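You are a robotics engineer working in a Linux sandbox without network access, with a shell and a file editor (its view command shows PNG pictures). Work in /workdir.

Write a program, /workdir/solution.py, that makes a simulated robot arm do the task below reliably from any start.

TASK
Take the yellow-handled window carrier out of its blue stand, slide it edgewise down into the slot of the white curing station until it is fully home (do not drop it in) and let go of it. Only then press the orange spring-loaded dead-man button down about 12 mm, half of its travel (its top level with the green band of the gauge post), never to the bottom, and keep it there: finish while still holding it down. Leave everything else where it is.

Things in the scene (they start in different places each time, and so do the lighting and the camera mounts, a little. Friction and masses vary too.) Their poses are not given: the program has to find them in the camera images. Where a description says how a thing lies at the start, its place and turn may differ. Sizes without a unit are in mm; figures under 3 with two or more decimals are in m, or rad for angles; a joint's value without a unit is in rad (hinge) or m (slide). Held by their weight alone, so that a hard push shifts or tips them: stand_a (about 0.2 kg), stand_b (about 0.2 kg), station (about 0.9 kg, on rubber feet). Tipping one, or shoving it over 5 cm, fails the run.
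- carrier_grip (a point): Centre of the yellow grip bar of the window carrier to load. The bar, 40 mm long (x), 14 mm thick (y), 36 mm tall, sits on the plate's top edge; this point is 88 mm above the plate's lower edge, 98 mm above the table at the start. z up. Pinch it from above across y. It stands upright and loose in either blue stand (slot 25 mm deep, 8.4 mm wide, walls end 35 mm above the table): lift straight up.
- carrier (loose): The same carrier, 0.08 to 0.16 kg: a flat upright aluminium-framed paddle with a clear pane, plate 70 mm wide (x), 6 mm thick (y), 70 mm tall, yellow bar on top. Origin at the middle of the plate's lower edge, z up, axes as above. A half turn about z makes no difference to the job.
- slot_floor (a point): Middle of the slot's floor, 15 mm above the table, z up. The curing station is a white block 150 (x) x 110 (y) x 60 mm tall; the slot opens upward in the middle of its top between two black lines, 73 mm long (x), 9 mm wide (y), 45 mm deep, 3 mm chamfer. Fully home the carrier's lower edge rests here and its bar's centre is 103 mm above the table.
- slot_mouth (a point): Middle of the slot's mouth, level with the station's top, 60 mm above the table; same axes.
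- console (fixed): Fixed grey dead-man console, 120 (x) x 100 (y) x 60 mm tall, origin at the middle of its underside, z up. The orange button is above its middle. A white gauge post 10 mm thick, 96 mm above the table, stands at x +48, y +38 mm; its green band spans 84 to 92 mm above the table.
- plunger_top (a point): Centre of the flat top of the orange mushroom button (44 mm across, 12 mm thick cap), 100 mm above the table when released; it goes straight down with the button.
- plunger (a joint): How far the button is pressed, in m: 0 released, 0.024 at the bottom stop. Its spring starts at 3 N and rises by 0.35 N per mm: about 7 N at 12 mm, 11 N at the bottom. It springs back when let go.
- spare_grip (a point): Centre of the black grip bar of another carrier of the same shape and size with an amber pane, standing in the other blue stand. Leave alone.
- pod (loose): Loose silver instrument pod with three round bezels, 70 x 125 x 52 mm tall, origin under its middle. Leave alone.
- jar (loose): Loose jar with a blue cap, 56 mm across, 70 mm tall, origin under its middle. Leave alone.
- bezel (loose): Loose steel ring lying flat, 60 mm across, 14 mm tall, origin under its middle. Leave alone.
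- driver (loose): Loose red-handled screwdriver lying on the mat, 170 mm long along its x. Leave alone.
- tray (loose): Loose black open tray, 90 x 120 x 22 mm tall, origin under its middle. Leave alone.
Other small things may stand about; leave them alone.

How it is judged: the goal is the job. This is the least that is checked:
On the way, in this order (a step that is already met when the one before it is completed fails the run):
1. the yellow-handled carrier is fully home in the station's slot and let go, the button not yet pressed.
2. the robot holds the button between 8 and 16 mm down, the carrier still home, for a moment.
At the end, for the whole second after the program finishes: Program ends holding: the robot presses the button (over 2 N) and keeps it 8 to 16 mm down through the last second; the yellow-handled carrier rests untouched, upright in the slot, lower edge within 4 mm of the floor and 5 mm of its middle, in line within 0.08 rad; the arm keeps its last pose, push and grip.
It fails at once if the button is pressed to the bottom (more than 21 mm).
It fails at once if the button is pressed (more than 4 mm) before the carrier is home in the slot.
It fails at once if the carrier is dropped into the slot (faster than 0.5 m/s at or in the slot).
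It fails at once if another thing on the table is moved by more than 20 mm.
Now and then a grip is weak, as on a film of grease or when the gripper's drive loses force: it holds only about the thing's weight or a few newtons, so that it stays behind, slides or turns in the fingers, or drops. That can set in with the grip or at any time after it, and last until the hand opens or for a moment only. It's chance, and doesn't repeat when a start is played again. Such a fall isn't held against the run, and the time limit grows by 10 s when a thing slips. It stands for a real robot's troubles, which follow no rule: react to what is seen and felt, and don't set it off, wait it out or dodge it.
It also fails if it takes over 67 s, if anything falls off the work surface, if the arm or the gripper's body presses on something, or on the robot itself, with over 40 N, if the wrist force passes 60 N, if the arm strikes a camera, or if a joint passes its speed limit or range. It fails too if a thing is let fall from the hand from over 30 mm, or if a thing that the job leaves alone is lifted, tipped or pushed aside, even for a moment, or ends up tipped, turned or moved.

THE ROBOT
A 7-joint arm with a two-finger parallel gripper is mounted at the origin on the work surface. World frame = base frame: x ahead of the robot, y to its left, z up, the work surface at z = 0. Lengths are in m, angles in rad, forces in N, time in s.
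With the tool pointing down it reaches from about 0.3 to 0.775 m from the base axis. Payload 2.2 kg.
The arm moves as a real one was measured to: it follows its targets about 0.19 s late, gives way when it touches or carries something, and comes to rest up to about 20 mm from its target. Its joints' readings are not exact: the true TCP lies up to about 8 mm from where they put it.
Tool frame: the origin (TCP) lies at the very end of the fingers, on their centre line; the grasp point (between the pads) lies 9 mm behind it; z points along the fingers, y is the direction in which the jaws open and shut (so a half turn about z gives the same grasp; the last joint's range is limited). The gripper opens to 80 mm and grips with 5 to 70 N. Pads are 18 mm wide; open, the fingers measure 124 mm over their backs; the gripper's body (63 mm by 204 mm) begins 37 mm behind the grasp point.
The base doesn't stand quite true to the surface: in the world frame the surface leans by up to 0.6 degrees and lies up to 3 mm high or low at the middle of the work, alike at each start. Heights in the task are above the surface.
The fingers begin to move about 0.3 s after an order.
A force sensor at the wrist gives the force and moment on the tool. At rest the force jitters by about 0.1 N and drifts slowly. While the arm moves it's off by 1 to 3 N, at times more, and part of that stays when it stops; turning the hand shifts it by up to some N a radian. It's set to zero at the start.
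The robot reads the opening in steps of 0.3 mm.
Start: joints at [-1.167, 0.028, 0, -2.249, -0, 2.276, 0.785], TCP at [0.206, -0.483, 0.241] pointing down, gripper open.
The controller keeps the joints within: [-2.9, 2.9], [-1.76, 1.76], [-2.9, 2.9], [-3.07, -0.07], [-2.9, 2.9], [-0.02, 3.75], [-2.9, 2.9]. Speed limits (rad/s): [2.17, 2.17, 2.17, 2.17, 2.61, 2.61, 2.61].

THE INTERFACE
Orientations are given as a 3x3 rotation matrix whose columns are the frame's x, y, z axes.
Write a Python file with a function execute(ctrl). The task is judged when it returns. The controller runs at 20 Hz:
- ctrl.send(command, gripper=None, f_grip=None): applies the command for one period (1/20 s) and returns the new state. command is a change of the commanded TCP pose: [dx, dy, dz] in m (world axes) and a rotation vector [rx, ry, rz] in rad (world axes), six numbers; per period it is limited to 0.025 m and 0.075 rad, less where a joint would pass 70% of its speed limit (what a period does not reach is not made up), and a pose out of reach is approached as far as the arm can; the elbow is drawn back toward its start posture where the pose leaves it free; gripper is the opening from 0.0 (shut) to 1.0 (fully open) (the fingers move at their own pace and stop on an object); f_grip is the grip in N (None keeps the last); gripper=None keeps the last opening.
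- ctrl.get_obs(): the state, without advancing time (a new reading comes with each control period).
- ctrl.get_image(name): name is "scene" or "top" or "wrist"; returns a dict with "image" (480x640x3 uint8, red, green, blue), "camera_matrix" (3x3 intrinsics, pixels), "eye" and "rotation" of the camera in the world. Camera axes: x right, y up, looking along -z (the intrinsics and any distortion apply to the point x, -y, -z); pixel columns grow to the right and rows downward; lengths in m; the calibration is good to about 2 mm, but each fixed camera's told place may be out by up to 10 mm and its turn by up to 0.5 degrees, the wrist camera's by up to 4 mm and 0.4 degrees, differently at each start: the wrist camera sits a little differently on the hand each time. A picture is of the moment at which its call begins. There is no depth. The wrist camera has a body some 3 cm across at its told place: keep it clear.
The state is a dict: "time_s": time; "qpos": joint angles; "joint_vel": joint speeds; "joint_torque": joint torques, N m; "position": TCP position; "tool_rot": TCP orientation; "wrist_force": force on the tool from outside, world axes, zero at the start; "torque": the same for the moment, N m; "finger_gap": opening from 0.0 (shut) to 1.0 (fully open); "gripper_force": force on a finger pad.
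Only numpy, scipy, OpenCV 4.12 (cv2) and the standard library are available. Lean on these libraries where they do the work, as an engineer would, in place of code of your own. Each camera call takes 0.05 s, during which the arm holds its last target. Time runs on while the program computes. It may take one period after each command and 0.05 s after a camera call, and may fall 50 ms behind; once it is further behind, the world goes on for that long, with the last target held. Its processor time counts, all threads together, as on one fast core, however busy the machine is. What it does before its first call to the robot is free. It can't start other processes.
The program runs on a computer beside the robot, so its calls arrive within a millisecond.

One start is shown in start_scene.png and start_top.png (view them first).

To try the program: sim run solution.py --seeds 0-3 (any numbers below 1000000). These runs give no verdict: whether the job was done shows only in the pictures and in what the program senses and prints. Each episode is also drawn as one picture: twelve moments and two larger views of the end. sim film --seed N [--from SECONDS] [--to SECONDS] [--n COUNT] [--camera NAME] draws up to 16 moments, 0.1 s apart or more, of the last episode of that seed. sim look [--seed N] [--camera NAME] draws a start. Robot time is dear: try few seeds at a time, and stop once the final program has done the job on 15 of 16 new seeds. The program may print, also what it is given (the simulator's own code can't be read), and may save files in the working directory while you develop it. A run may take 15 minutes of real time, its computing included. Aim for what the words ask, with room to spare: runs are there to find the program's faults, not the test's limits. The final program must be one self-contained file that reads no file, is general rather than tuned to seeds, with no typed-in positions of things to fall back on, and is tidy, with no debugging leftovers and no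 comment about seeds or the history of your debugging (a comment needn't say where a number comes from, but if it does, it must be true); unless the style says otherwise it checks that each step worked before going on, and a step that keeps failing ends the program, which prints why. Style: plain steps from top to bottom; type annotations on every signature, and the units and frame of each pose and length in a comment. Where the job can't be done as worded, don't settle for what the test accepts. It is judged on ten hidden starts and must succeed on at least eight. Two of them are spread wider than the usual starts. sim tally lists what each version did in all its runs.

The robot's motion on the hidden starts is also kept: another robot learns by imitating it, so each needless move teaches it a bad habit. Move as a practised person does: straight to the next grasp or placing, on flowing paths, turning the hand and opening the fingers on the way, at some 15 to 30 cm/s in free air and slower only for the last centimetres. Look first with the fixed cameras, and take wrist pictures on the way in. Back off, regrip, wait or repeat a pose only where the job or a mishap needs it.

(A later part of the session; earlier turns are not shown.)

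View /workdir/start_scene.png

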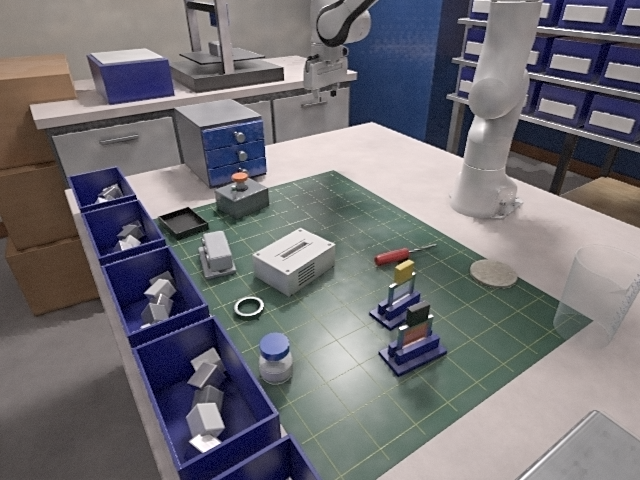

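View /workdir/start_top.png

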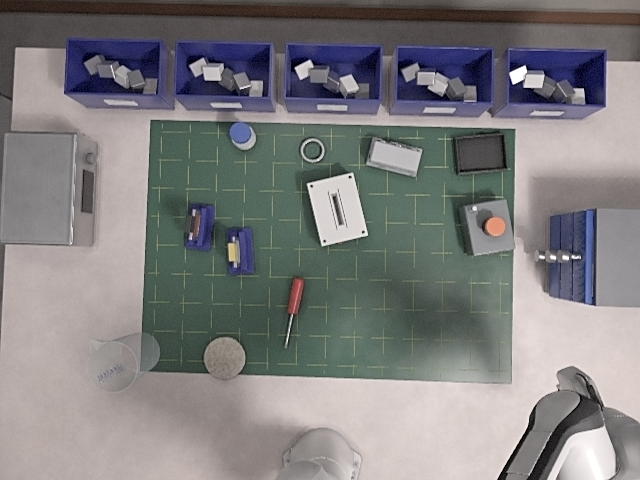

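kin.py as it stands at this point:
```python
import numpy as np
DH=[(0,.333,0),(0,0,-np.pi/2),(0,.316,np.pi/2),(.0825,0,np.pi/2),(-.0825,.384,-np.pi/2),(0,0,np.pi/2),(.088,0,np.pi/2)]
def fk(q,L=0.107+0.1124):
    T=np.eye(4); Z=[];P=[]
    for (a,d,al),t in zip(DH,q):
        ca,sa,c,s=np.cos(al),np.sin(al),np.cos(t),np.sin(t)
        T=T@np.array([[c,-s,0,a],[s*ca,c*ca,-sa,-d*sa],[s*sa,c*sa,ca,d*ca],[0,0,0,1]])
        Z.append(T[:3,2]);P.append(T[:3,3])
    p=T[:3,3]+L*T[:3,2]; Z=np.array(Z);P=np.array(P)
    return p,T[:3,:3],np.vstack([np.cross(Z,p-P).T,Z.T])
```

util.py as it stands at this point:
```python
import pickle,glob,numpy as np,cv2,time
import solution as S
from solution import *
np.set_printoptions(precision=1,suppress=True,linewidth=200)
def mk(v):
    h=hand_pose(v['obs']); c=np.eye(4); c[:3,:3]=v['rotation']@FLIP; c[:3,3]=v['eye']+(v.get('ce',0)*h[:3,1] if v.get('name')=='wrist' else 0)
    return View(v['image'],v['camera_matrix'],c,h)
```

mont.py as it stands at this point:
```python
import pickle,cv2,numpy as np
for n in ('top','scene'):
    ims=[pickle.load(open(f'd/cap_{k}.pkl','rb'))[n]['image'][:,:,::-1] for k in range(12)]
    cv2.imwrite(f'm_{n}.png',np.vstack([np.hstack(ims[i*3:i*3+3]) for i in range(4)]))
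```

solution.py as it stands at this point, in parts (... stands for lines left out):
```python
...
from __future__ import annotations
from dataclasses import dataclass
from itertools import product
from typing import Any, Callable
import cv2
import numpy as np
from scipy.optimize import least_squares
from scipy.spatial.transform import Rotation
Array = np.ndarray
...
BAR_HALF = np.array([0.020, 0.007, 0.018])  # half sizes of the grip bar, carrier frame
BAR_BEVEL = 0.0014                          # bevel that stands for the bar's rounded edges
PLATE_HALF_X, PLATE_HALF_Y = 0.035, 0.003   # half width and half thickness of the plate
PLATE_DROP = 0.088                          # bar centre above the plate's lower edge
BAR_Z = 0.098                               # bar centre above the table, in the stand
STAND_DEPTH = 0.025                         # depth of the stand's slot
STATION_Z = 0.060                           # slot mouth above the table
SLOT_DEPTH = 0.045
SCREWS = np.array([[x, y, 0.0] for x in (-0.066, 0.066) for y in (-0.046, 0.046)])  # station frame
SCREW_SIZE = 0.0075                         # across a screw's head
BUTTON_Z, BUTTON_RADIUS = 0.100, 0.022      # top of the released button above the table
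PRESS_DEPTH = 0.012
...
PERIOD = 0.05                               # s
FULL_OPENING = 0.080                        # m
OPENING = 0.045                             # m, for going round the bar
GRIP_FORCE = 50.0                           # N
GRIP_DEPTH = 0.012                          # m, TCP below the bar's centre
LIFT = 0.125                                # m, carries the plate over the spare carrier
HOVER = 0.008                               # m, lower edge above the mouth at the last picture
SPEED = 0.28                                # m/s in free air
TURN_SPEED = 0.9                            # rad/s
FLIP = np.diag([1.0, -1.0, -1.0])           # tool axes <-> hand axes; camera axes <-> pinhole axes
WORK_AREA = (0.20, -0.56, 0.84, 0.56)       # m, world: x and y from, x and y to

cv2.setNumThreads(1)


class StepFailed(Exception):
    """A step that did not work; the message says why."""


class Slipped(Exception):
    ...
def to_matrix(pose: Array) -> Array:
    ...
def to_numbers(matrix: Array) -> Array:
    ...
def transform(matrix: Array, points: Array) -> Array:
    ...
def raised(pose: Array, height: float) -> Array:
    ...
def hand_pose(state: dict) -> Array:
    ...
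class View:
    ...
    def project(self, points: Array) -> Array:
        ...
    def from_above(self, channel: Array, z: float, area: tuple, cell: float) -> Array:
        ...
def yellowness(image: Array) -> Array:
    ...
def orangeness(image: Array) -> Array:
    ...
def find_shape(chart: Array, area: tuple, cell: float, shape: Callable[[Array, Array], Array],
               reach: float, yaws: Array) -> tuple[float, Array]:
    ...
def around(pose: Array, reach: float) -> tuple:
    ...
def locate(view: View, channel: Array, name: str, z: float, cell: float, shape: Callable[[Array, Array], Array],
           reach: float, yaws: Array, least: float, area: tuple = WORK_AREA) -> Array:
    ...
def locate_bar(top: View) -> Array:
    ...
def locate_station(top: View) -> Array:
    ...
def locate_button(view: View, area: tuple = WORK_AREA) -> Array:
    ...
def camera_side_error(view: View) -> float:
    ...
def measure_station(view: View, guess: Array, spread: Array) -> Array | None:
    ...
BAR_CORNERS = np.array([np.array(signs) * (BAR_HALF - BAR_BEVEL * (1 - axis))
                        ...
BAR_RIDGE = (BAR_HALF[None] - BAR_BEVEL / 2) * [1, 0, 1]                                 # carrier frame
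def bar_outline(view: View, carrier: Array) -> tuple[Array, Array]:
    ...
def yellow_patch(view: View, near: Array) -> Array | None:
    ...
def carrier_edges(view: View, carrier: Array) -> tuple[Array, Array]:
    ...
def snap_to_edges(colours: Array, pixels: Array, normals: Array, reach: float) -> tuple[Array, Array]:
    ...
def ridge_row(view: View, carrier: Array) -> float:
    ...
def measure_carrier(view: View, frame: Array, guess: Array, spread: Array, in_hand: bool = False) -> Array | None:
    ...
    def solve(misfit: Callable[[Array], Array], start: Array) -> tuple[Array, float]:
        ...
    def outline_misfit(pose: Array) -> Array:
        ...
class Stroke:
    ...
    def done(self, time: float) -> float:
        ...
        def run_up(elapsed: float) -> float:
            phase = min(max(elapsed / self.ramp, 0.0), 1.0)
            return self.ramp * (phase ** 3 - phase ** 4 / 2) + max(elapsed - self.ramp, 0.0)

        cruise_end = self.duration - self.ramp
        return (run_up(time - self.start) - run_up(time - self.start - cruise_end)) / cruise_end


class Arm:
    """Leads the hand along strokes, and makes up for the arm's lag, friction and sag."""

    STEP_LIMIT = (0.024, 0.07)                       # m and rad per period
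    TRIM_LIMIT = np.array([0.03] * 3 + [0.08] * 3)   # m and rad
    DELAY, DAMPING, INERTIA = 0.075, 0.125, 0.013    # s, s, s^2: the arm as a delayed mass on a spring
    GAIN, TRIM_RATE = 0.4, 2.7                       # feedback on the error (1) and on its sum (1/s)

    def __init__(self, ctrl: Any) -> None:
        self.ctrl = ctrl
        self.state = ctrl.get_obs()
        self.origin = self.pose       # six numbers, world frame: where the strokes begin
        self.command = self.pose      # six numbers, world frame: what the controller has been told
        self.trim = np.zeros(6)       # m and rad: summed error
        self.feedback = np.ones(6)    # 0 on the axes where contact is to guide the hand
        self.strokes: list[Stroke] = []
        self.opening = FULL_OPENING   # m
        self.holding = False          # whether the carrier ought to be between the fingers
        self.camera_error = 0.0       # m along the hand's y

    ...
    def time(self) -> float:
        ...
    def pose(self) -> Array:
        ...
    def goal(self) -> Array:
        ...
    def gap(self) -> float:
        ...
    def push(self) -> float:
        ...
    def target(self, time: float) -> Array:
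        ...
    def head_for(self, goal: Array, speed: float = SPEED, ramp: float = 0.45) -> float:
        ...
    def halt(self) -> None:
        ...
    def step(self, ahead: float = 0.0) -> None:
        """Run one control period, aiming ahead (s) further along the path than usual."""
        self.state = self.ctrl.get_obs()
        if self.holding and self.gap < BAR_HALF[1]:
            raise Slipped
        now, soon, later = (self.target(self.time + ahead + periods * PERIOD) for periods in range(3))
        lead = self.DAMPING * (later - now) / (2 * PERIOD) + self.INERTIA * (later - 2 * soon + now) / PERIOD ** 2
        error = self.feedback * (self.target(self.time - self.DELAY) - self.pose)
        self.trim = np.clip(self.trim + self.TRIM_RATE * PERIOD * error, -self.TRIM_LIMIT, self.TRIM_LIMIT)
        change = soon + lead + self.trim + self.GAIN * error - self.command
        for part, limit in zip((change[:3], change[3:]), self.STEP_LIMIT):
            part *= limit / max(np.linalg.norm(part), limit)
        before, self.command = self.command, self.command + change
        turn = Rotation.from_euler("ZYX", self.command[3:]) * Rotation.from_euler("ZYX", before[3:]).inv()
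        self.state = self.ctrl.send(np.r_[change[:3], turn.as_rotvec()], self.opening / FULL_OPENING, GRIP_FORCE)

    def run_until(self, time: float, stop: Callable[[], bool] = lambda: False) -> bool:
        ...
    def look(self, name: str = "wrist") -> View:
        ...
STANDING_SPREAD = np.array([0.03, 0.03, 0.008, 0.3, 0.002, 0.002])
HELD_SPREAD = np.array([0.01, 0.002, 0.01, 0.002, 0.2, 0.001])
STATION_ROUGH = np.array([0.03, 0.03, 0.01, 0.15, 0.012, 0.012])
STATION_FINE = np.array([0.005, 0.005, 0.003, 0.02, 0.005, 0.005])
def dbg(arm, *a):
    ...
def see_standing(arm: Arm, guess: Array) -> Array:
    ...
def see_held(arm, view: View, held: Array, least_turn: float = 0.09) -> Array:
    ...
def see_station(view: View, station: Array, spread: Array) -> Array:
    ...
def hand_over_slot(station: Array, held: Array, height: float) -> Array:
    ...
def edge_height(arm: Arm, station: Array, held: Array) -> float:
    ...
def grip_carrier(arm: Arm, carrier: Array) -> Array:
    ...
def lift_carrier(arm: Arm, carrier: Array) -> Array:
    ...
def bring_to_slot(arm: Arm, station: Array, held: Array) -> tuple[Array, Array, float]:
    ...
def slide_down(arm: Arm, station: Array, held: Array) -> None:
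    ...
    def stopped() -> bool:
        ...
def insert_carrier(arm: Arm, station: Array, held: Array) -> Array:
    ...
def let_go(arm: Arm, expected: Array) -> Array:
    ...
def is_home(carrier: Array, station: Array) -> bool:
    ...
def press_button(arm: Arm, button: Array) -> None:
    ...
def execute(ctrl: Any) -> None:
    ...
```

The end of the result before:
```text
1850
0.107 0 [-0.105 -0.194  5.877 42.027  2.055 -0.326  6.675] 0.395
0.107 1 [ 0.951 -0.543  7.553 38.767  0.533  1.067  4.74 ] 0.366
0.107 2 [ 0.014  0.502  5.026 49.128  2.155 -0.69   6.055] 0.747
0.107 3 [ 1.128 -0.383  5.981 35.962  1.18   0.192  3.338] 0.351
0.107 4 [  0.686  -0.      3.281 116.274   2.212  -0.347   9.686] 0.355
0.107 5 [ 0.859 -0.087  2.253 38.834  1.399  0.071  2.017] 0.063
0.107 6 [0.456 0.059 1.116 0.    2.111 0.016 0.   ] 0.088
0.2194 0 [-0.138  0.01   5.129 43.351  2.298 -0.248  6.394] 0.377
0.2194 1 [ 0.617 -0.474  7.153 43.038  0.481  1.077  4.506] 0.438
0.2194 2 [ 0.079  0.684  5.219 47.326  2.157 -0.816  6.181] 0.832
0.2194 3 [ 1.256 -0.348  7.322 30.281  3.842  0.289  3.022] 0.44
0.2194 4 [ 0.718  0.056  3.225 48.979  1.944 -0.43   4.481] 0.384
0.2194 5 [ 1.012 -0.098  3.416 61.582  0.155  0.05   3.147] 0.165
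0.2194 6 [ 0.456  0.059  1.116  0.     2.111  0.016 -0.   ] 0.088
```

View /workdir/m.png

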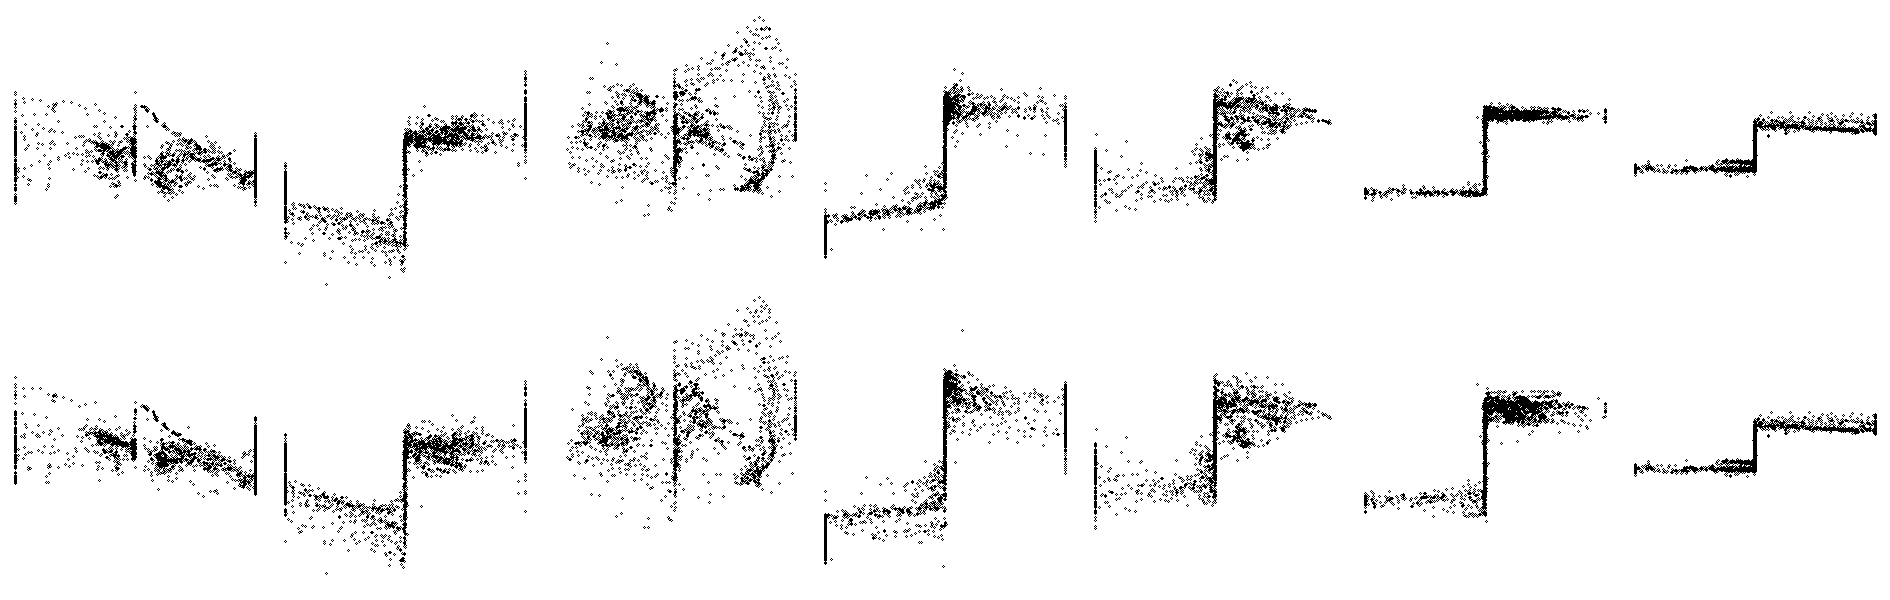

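```bash
cd /workdir; cat > surr.py <<'E'
import numpy as np
from scipy.spatial.transform import Rotation as Rot
from kin import fk,DH
Q0=np.array([-1.167,0.028,0,-2.249,0,2.276,0.785])
ms=[4.97,.647,3.229,3.588,1.226,1.667,1.6]; cs=[(.004,.002,-.048),(-.003,-.029,.003),(.0275,.039,-.0665),(-.053,.104,.027),(-.012,.041,-.038),(.06,-.014,-.0105),(.0,0,.11)]; Is=[.01,.015,.03,.022,.02,.004,.008]
def mass(q,arm):
    T=np.eye(4);Z=[];P=[];M=np.diag(arm).copy()
    for i,((a,d,al),t) in enumerate(zip(DH,q)):
        ca,sa,c,s=np.cos(al),np.sin(al),np.cos(t),np.sin(t)
        T=T@np.array([[c,-s,0,a],[s*ca,c*ca,-sa,-d*sa],[s*sa,c*sa,ca,d*ca],[0,0,0,1]]); Z.append(T[:3,2]);P.append(T[:3,3])
        p=T[:3,:3]@cs[i]+T[:3,3]; Jv=np.cross(Z,p-np.array(P)); M[:i+1,:i+1]+=ms[i]*Jv@Jv.T+Is[i]*np.array(Z)@np.array(Z).T
    return M
class Sur:
    def __init__(s,delay=.06,ns=.03,f=(.9,.95,.9,1.13,.7,.86,.46),b=(0,-.5,0,-.38,0,-.09,.06),arm=.1):
        s.qd=Q0.copy(); s.q=Q0+[0,.0047,0,.001,0,0,0]; s.v=np.zeros(7); s.t=0; s.buf=[Q0.copy()]*int(round(delay/.005)); s.ns=ns; s.f=np.array(f); s.b=np.array(b); s.arm=np.ones(7)*arm; s.p,s.R=s.pose(s.qd); s.F=np.zeros(3); s.fr=np.zeros(7)
    def pose(s,q):
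        p,R,_=fk(q); return p,R@Rot.from_euler('z',-np.pi/4).as_matrix()
    def get_obs(s):
        p,R=s.pose(s.q); return dict(time_s=s.t,qpos=s.q.copy(),joint_vel=s.v.copy(),position=p,tool_rot=R,finger_gap=.175,wrist_force=np.zeros(3),gripper_force=50)
    def adv(s):
        J=fk(s.q,.107)[2]; M=mass(s.q,s.arm); Mi=np.linalg.inv(M)
        K=np.diag([40,30,50,25,35,25,10.])+J.T@np.diag([400]*3+[15]*3)@J; D=np.diag([4,6,5,5,3,2,1.])+J.T@np.diag([37]*3+[2]*3)@J
        for _ in range(10):
            s.buf.append(s.qd.copy()); w=s.buf.pop(0)
            v=s.v+.005*Mi@(K@(w-s.q)-D@s.v-s.b+J[:3].T@s.F+s.fr)
            for it in range(4):
                for j in range(7):
                    n=min(max(s.fr[j]-v[j]/(.005*Mi[j,j]),-s.f[j]),s.f[j]); v+=.005*Mi[:,j]*(n-s.fr[j]); s.fr[j]=n
            s.v=v; s.q=s.q+.005*v
        s.t+=.05
    def send(s,c,g=None,f=None):
        s.p=s.p+c[:3]; s.R=Rot.from_rotvec(c[3:]).as_matrix()@s.R
        for i in range(2):
            p,R=s.pose(s.qd); J=fk(s.qd)[2]; Jp=np.linalg.pinv(J)
            s.qd=s.qd+Jp@np.r_[s.p-p,Rot.from_matrix(s.R@R.T).as_rotvec()]+(i==0)*s.ns*(np.eye(7)-Jp@J)@(Q0-s.qd)
        s.adv(); return s.get_obs()
if __name__=='__main__':
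    from util import *
    for kw in (dict(),dict(delay=.04),dict(delay=.08),dict(ns=.015),dict(ns=.06),dict(arm=.25),dict(arm=.25,delay=.04)):
        E=[];EQ=[]
        for tag in ('7914','7935'):
            log=pickle.load(open(f'd/run_{tag}.pkl','rb'))[0]; s=Sur(**kw); prev=to_numbers(hand_pose(log[0][3])); t=log[0][3]['time_s']-.05
            for T,_,C,o,g in log:
                if o['time_s']>5.3: break
                if o['time_s']-t>.075: s.adv()
                t=o['time_s']; r=s.send(np.r_[C[:3]-prev[:3],(Rotation.from_euler('ZYX',C[3:])*Rotation.from_euler('ZYX',prev[3:]).inv()).as_rotvec()]); prev=C
                E.append(to_numbers(hand_pose(r))-to_numbers(hand_pose(o))); EQ.append(r['qpos']-o['qpos'])
        print(kw,np.std(E,0)*1000,np.mean(E,0)*1000,np.std(EQ,0)*1000)
E
python3 surr.py
```

```text
{} [2.3 4.8 1.9 7.3 3.9 4.8] [ 3.3  7.4  1.   9.  -2.8  2.6] [118.   37.8 110.8  20.6  95.6  14.4  59.9]
{'delay': 0.04} [ 3.   7.2  2.1 10.9  4.3  4.7] [ 4.3 10.6  0.4 13.5 -2.8  2.6] [119.3  42.9 107.9  27.9  97.   15.   58.7]
{'delay': 0.08} [1.6 2.4 1.8 3.7 3.6 5. ] [ 2.3  4.2  1.5  4.3 -2.7  2.6] [116.8  33.5 113.9  13.4  94.4  14.2  61.4]
{'ns': 0.015} [2.3 4.8 1.9 7.2 4.1 5.1] [ 3.3  7.4  1.   9.2 -3.   2.4] [131.6  43.6 125.9  21.  112.4  19.   69.8]
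{'ns': 0.06} [2.3 4.7 1.9 7.5 3.9 4.7] [ 3.3  7.5  1.   8.9 -2.6  2.9] [106.4  32.8  98.4  20.3  80.1  10.9  50.6]
{'arm': 0.25} [2.1 4.7 1.8 8.8 4.3 4.5] [ 3.2  7.5  0.9  8.6 -3.2  2.6] [118.1  38.6 111.2  20.2  97.5  15.   63.2]
{'arm': 0.25, 'delay': 0.04} [ 2.8  7.1  2.  12.2  4.6  4.4] [ 4.2 10.6  0.4 13.1 -3.2  2.6] [119.4  43.5 108.3  27.4  98.8  15.4  61.9]
```

```bash
cd /workdir; python3 - <<'E'
s=open('solution.py').read()
s=s.replace('''class Arm:
''','''def jacobian(joints: Array, reach: float) -> Array:
    """6x7: world velocity and spin per joint speed, of the point reach (m) beyond the last joint."""
    link, axes, origins = np.eye(4), [], []
    for (length, offset, twist), angle in zip(LINKS, joints):
        cos, sin, cos_t, sin_t = np.cos(angle), np.sin(angle), np.cos(twist), np.sin(twist)
        link = link @ [[cos, -sin, 0, length], [sin * cos_t, cos * cos_t, -sin_t, -offset * sin_t],
                       [sin * sin_t, cos * sin_t, cos_t, offset * cos_t], [0, 0, 0, 1]]
        axes.append(link[:3, 2])
        origins.append(link[:3, 3])
    return np.hstack([np.cross(axes, origins[-1] + reach * axes[-1] - np.array(origins)), axes]).T


def friction_lead(joints: Array, yaw: float, rate: Array) -> Array:
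    """How far the command must run ahead to overcome the joints' friction when the hand is to move at rate.

    The result (m, rad) and rate (m/s, rad/s) are six numbers, world frame, for a hand pointing down.
    """
    tip, flange = jacobian(joints, TCP_REACH), jacobian(joints, FLANGE_REACH)
    tip[3:] = np.array([[0, 0, 1], [-np.sin(yaw), np.cos(yaw), 0], [np.cos(yaw), np.sin(yaw), 0]]) @ tip[3:]
    stiffness = np.diag(JOINT_STIFFNESS) + flange.T @ np.diag(FLANGE_STIFFNESS) @ flange
    torques = JOINT_FRICTION * np.tanh(np.linalg.pinv(tip) @ rate / CREEP)
    return tip @ np.linalg.solve(stiffness, torques)


class Arm:
''')
s=s.replace('''cv2.setNumThreads(1)''','''# The arm: modified Denavit-Hartenberg links (m, m, rad), and a model of its give and friction
LINKS = ((0, 0.333, 0), (0, 0, -np.pi / 2), (0, 0.316, np.pi / 2), (0.0825, 0, np.pi / 2),
         (-0.0825, 0.384, -np.pi / 2), (0, 0, np.pi / 2), (0.088, 0, np.pi / 2))
FLANGE_REACH, TCP_REACH = 0.107, 0.2194                      # m beyond the last joint
JOINT_STIFFNESS = np.array([40, 30, 50, 25, 35, 25, 10])     # N m/rad
FLANGE_STIFFNESS = np.array([400, 400, 400, 15, 15, 15])     # N/m and N m/rad
JOINT_FRICTION = np.array([0, 0.8, 0, 0.95, 0.5, 0.72, 0])   # N m that are made up for
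CREEP = 0.015                                                # rad/s at which friction counts in full

cv2.setNumThreads(1)''')
s=s.replace('''        change = soon + lead + self.trim''','''        rate = (later - soon) / PERIOD + self.CATCH_UP * error
        self.drag += self.SMOOTH * (friction_lead(self.state["qpos"], soon[3], rate) - self.drag)
        change = soon + lead + self.drag + self.trim''')
s=s.replace('''        self.feedback = np.ones(6) ''','''        self.drag = np.zeros(6)       # m and rad: the lead against friction
        self.feedback = np.ones(6) ''')
s=s.replace('''
    def __init__(self, ctrl''','''    CATCH_UP, SMOOTH = 3.0, 0.6

    def __init__(self, ctrl''')
open('solution.py','w').write(s)
E
cat > tune2.py <<'E'
from util import *
from surr import Sur
from multiprocessing import Pool
F0=S.JOINT_FRICTION.copy()
def trial(a):
    cfg,seed=a; r=np.random.default_rng(seed)
    S.JOINT_FRICTION=np.array(cfg.get('f',F0))*cfg.get('s',1); S.CREEP=cfg.get('v0',.015)
    Arm.CATCH_UP=cfg.get('cu',3); Arm.SMOOTH=cfg.get('sm',.6); Arm.GAIN=cfg.get('kp',.4); Arm.TRIM_RATE=cfg.get('ki',2.7); Arm.DELAY=cfg.get('d',.075)
    s=Sur(delay=.095,f=np.array((.9,.95,.9,1.13,.7,.86,.46))*r.uniform(.85,1.15,7)); arm=Arm(s); log=[]
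    def run(t):
        while arm.time<t-.025: arm.step(); log.append(np.r_[arm.pose-arm.target(arm.time-arm.DELAY),arm.command])
    def look(): arm.step(.025); s.adv(); arm.state=s.get_obs()
    c=np.array([r.uniform(.42,.62),r.uniform(.1,.35),.1,r.uniform(-.4,.4),0,0]); st=np.array([r.uniform(.42,.62),r.uniform(-.17,.03),.14,r.uniform(-.3,.3),0,-.008])
    n=lambda k:r.normal(size=6)*[k,k,k/2,k*5,0,0]
    e=arm.head_for(raised(c+n(.008),.08),ramp=.6); run(e-.38); look(); e=arm.head_for(raised(c+n(.001),.03),.12); run(e-.38); look(); e=arm.head_for(raised(c,-.012),.12); run(e+.35)
    g=arm.pose-arm.goal; k=len(log); s.F[2]=-1.2
    e=arm.head_for(raised(arm.goal,.125),.2); run(e-.62); li=abs(np.array(log[k:])[:,:2]).max(0); look()
    e=arm.head_for(raised(st+n(.004),.075),ramp=.5); run(e-.45); look(); e=arm.head_for(raised(st+n(.001),.03),.12); run(e-.4); look()
    e=arm.head_for(raised(st+[0,-.0015,0,0,0,0],.008),.12,.4); run(e-.25); look(); e=arm.head_for(raised(st,-.003),.03,.35); run(e-.3); e=arm.head_for(raised(st,-.037),.07,.35)
    while arm.pose[2]>st[2]-.001: run(arm.time+.05)
    m=(to_matrix(arm.pose)@[0,0,-.075,1]-to_matrix(st)@[0,0,-.075,1])[:2]
    L=np.array(log)
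    return np.r_[g[:3],li,m,L[:,:3].std(0),L[:,4].std(),np.diff(L[:,6:9],3,axis=0).std()]
if __name__=='__main__':
  import sys
  with Pool(4) as p:
    print('grip xyz | lift xy | mouth xy | track xyz pitch | rough')
    for cfg in eval(sys.argv[1]):
        R=np.array(p.map(trial,[(cfg,i) for i in range(12)]))*1000; print(np.sqrt((R**2).mean(0)),'max mouth',abs(R[:,5:7]).max(0),cfg,flush=True)
E
export OMP_NUM_THREADS=1; time python3 tune2.py "[dict(s=0),dict(),dict(cu=1),dict(cu=6),dict(v0=.03),dict(v0=.007),dict(ki=1.5),dict(sm=1),dict(s=.75),dict(d=.09)]"
```

```text
grip xyz | lift xy | mouth xy | track xyz pitch | rough
[1.3 0.9 0.5 6.2 5.6 1.1 0.5 3.3 2.8 2.  9.2 2.9] max mouth [2.6 1.4] {'s': 0}
[0.7 0.6 0.5 2.5 2.8 0.5 0.6 1.9 2.4 1.4 5.1 2.9] max mouth [0.8 1.4] {}
[1.2 0.4 0.6 3.  2.8 0.7 0.6 2.  2.4 1.4 5.2 2.9] max mouth [1.4 1.7] {'cu': 1}
[0.6 0.7 0.6 2.2 2.4 0.4 0.5 1.9 2.4 1.4 5.  2.9] max mouth [0.7 1.4] {'cu': 6}
[0.8 0.5 0.5 2.8 2.7 0.9 0.6 2.  2.4 1.4 5.2 2.9] max mouth [1.4 1.5] {'v0': 0.03}
[0.5 0.7 0.5 2.2 2.4 0.3 0.5 1.9 2.4 1.4 5.  2.9] max mouth [0.6 1.4] {'v0': 0.007}
[0.7 0.5 1.  2.4 2.5 0.4 0.4 2.1 2.3 1.3 5.5 2.9] max mouth [0.7 1. ] {'ki': 1.5}
[0.6 0.5 0.4 2.4 2.7 0.5 0.6 1.9 2.4 1.4 4.8 3.1] max mouth [0.8 1.5] {'sm': 1}
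[0.7 0.5 0.6 3.4 3.3 0.5 0.6 2.2 2.5 1.5 5.8 2.9] max mouth [1.2 1.6] {'s': 0.75}
[0.6 0.5 0.7 2.  2.7 0.4 0.6 2.  3.2 1.7 5.  2.9] max mouth [1.  1.2] {'d': 0.09}

real	0m27.538s
user	1m32.035s
sys	0m0.279s
```

```bash
cd /workdir; python3 - <<'E'
from util import *
for k in (1,7):
    d=pickle.load(open(f'd/cap_{k}.pkl','rb')); v=d['top']; v['obs']=d['obs']; v=mk(v)
    o=[]
    for z in (0,.1,.14,.18):
        a=v.from_above(v.image,z,(.3,-.7,.75,-.3),.001)[:,:,::-1].copy()
        for y in range(0,400,50): cv2.line(a,(0,y),(20,y),(0,0,255)); cv2.putText(a,str(y-700),(22,y+4),0,.4,(0,0,255))
        o.append(a)
    cv2.imwrite(f'm{k}.png',np.hstack(o))
cv2.imwrite('m.png',np.vstack([cv2.imread('m1.png'),cv2.imread('m7.png')]))
E
```

View /workdir/m.png

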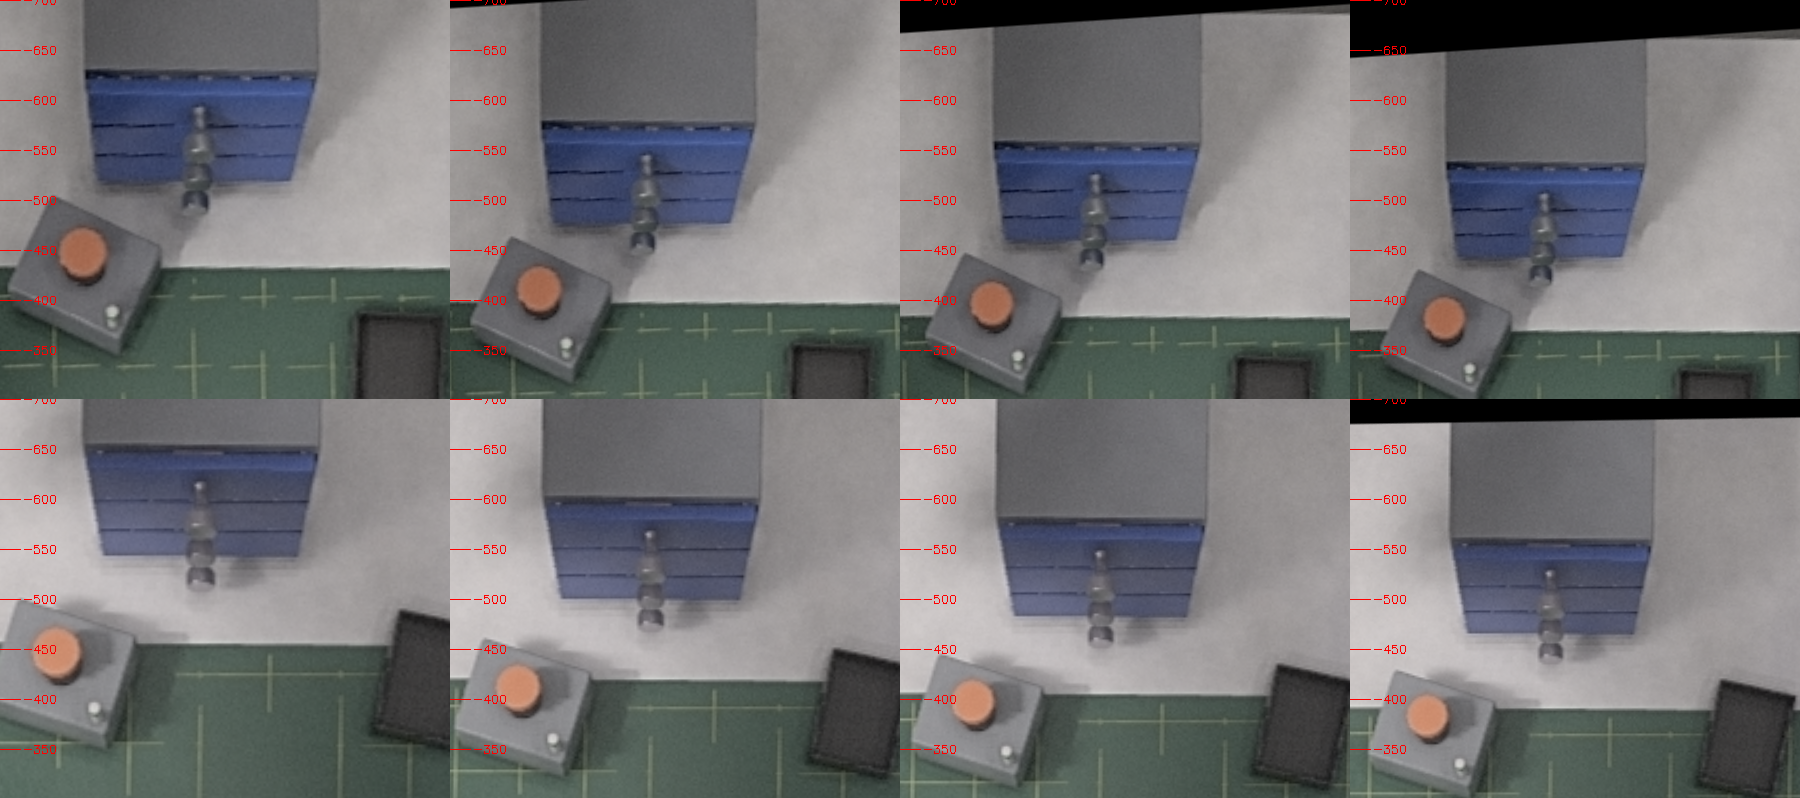

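```bash
cd /workdir; cat > cap2.py <<'E'
import pickle
def execute(ctrl):
    o=ctrl.get_obs(); d={n:ctrl.get_image(n) for n in ("top","wrist")}; d['obs']=o
    pickle.dump(d,open('d/cap_x%d.pkl'%(abs(d['top']['eye'][0])*1e7),'wb'))
E
sim run cap2.py --seeds 100-127 | tail -1
cat > marg.py <<'E'
from util import *
import solution
np.set_printoptions(precision=2)
orig=solution.find_shape; res=[]
def fs(chart,area,cell,shape,reach,yaws):
    s,p=orig(chart,area,cell,shape,reach,yaws); c=chart.copy()
    i,j=int((p[1]-area[1])/cell),int((p[0]-area[0])/cell); r=int(reach*1.0/cell)
    cv2.circle(c,(j,i),r,float(np.percentile(chart,35)),-1); s2,p2=orig(c,area,cell,shape,reach,yaws); res.append((s,s2,p,p2)); return s,p
solution.find_shape=fs
T=[]
for f in sorted(glob.glob('d/cap_*')):
    d=pickle.load(open(f,'rb')); v=mk(dict(d['top'],obs=d['obs'])); res.clear()
    locate_bar(v);locate_station(v);b=locate_button(v)
    im=v.image.astype(np.float32); bl=im[:,:,2]-im[:,:,:2].max(2)
    n=(v.from_above(bl,0,(b[0]-.11,b[1]-.155,b[0]+.11,b[1]),.004)>15).sum()
    print(*['%3.0f %3.0f %s'%(s,s2,p) for s,s2,p,p2 in res],res[1][3],n,'%.1f'%(1000*camera_side_error(mk(dict(d['wrist'],obs=d['obs'])))),sep=' | ')
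    if 'x' in f: T.append(cv2.resize(v.image[90:420,80:580,::-1],None,fx=.75,fy=.75,interpolation=cv2.INTER_AREA))
T+=[T[0]*0]*2
cv2.imwrite('m.png',np.vstack([np.hstack(T[i:i+5]) for i in range(0,30,5)]))
E
python3 marg.py
```

View /workdir/m.png

```text
28 run
 34   3 [0.46 0.28 0.15] |  69  31 [ 0.45 -0.09 -0.2 ] |  34   6 [ 0.42 -0.31  0.  ] | [ 0.61  0.46 -0.1 ] | 0 | 2.2
 38   4 [0.57 0.25 0.45] |  58  31 [0.6 0.  0.1] |  32   5 [ 0.39 -0.41  0.  ] | [ 0.6  -0.46 -0.4 ] | 296 | -0.8
 37   3 [ 0.53  0.21 -0.15] |  61  31 [ 0.46 -0.05 -0.2 ] |  37   5 [ 0.46 -0.31  0.  ] | [ 0.59 -0.46 -0.5 ] | 0 | -0.6
 38   3 [0.56 0.3  0.15] |  48  26 [ 0.5 -0.1  0.2] |  28   4 [ 0.49 -0.35  0.  ] | [ 0.65 -0.46 -0.4 ] | 0 | 2.8
 35   3 [ 0.56  0.11 -0.3 ] |  67  29 [ 0.54 -0.1  -0.3 ] |  33   5 [ 0.46 -0.31  0.  ] | [ 0.59 -0.46 -0.4 ] | 0 | 3.1
 33   4 [ 0.44  0.23 -0.15] |  69  33 [ 0.54 -0.16 -0.1 ] |  39   7 [ 0.4  -0.35  0.  ] | [ 0.58  0.46 -0.3 ] | 0 | 2.0
 36   4 [0.46 0.23 0.15] |  49  33 [0.53 0.01 0.1 ] |  32   6 [ 0.6  -0.37  0.  ] | [ 0.38 -0.46  0.4 ] | 0 | 1.9
 34   4 [0.57 0.28 0.15] |  68  32 [0.5  0.03 0.  ] |  37   5 [ 0.4  -0.24  0.  ] | [0.63 0.46 0.  ] | 0 | 2.7
 40   3 [ 0.53  0.33 -0.15] |  72  31 [ 0.55 -0.05 -0.2 ] |  39   5 [ 0.5  -0.37  0.  ] | [ 0.56 -0.46 -0.5 ] | 0 | 0.6
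 32   4 [0.57 0.18 0.45] |  52  25 [ 0.48 -0.06  0.1 ] |  35   6 [ 0.37 -0.41  0.  ] | [ 0.6  -0.46 -0.5 ] | 107 | 3.2
 30   4 [ 0.49  0.4  -0.15] |  60  28 [ 0.44 -0.17 -0.1 ] |  38   7 [ 0.56 -0.33  0.  ] | [0.63 0.46 0.  ] | 0 | 3.2
 31   3 [0.5  0.16 0.3 ] |  59  31 [ 0.59 -0.14  0.2 ] |  24   4 [ 0.36 -0.31  0.  ] | [ 0.39 -0.46  0.5 ] | 0 | 0.2
 34   4 [ 0.56  0.41 -0.15] |  70  33 [ 0.68 -0.04 -0.2 ] |  43   8 [ 0.38 -0.31  0.  ] | [ 0.59 -0.46 -0.5 ] | 0 | 1.5
 36   4 [ 0.47  0.14 -0.15] |  68  33 [ 0.63 -0.04 -0.2 ] |  43   6 [ 0.44 -0.34  0.  ] | [ 0.66 -0.46 -0.2 ] | 0 | 3.9
 28   4 [0.52 0.05 0.3 ] |  51  28 [ 0.54 -0.2  -0.1 ] |  28   5 [ 0.59 -0.39  0.  ] | [0.67 0.46 0.2 ] | 0 | 2.9
 29   4 [0.48 0.13 0.15] |  63  27 [ 0.6  -0.12  0.1 ] |  40   7 [ 0.49 -0.31  0.  ] | [ 0.4  -0.46  0.4 ] | 0 | 2.4
 28   4 [0.52 0.38 0.75] |  64  35 [ 0.43  0.02 -0.3 ] |  39   4 [ 0.48 -0.36  0.  ] | [0.63 0.46 0.  ] | 0 | 2.4
 29   4 [ 0.53  0.06 -0.3 ] |  66  36 [ 0.63 -0.18  0.1 ] |  42   5 [ 0.46 -0.23  0.  ] | [ 0.6  -0.46 -0.3 ] | 0 | 4.3
 36   4 [0.6  0.14 0.15] |  65  32 [ 0.46 -0.02  0.1 ] |  42   7 [ 0.51 -0.41  0.  ] | [ 0.66  0.46 -0.3 ] | 213 | 4.3
 31   4 [ 0.63  0.03 -0.15] |  63  25 [ 0.58 -0.16 -0.1 ] |  35   6 [ 0.39 -0.43  0.  ] | [0.65 0.46 0.1 ] | 273 | 3.1
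 38   3 [0.53 0.45 0.15] |  72  28 [ 0.54 -0.06  0.2 ] |  36   7 [ 0.53 -0.22  0.  ] | [ 0.6  -0.46 -0.8 ] | 0 | 1.6
 35   4 [0.53 0.11 0.15] |  54  25 [ 0.56 -0.16  0.3 ] |  36   5 [ 0.41 -0.38  0.  ] | [ 0.33 -0.46  0.6 ] | 5 | 1.0
 41   3 [0.51 0.34 0.15] |  69  23 [ 0.52 -0.08  0.  ] |  42   7 [ 0.48 -0.36  0.  ] | [ 0.39 -0.46  0.6 ] | 0 | 2.0
 36   3 [0.56 0.39 0.3 ] |  53  30 [ 0.58 -0.11  0.1 ] |  32   5 [ 0.6  -0.37  0.  ] | [ 0.4  -0.46  0.3 ] | 0 | 1.9
 33   3 [ 0.44  0.41 -0.15] |  61  29 [ 0.55 -0.09  0.3 ] |  35   7 [ 0.45 -0.35  0.  ] | [0.66 0.46 0.  ] | 0 | 0.3
 42   1 [ 0.58  0.35 -0.3 ] |  67  30 [0.54 0.02 0.  ] |  39   6 [ 0.51 -0.27  0.  ] | [0.6  0.46 0.2 ] | 0 | 4.3
 38   3 [ 0.49  0.26 -0.15] |  69  33 [ 0.5  -0.08 -0.2 ] |  44   5 [ 0.45 -0.27  0.  ] | [ 0.4  -0.46  0.4 ] | 0 | 1.2
 24   3 [ 0.49 -0.01 -0.15] |  65  33 [ 0.49 -0.16 -0.2 ] |  39   5 [ 0.6  -0.33  0.  ] | [ 0.38 -0.46  0.3 ] | 0 | 0.6
 30   3 [0.65 0.2  0.15] |  59  32 [ 0.65 -0.06 -0.1 ] |  40   8 [ 0.53 -0.26  0.  ] | [ 0.58 -0.46 -0.4 ] | 0 | 0.2
 42   4 [0.45 0.38 0.45] |  63  32 [ 0.58 -0.03 -0.2 ] |  32   6 [ 0.38 -0.3   0.  ] | [ 0.41 -0.46  0.1 ] | 0 | 3.6
 23   2 [0.55 0.04 0.45] |  49  28 [ 0.46 -0.1  -0.2 ] |  32   5 [ 0.49 -0.27  0.  ] | [ 0.6  -0.46 -0.7 ] | 0 | -0.2
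 34   3 [ 0.68  0.01 -0.6 ] |  68  33 [ 0.43 -0.02  0.2 ] |  37   6 [ 0.55 -0.39  0.  ] | [ 0.62 -0.46 -0.6 ] | 151 | 1.6
 36   3 [ 0.57  0.14 -0.15] |  57  31 [ 0.53 -0.09  0.3 ] |  37   6 [ 0.46 -0.3   0.  ] | [0.69 0.46 0.1 ] | 0 | 1.2
 37   2 [0.47 0.21 0.3 ] |  70  28 [ 0.45 -0.18 -0.3 ] |  39   3 [ 0.52 -0.4   0.  ] | [ 0.69  0.46 -0.4 ] | 209 | 1.2
 41   2 [ 0.62  0.26 -0.15] |  69  29 [ 0.58 -0.02  0.  ] |  38   4 [ 0.51 -0.19  0.  ] | [ 0.73 -0.46  0.2 ] | 0 | 0.6
 40   4 [ 0.48  0.25 -0.3 ] |  70  38 [ 0.5  -0.07  0.  ] |  38   5 [ 0.51 -0.24  0.  ] | [0.72 0.46 0.6 ] | 0 | 1.6
 40   4 [ 0.5   0.24 -0.3 ] |  60  36 [ 0.51 -0.15  0.  ] |  37   4 [ 0.35 -0.24  0.  ] | [ 0.62 -0.46 -0.5 ] | 0 | 2.7
 25   2 [ 0.46  0.06 -0.15] |  55  29 [ 0.6  -0.11  0.2 ] |  32   5 [ 0.49 -0.31  0.  ] | [ 0.6  -0.46 -0.4 ] | 0 | -0.5
 33   3 [0.57 0.24 0.3 ] |  61  28 [ 0.51 -0.04  0.1 ] |  38   7 [ 0.49 -0.3   0.  ] | [ 0.39 -0.46  0.7 ] | 0 | 2.6
 42   3 [ 0.54  0.41 -0.15] |  64  26 [ 0.56 -0.03  0.3 ] |  33   5 [ 0.49 -0.28  0.  ] | [ 0.66 -0.46 -0.7 ] | 0 | 2.0
```

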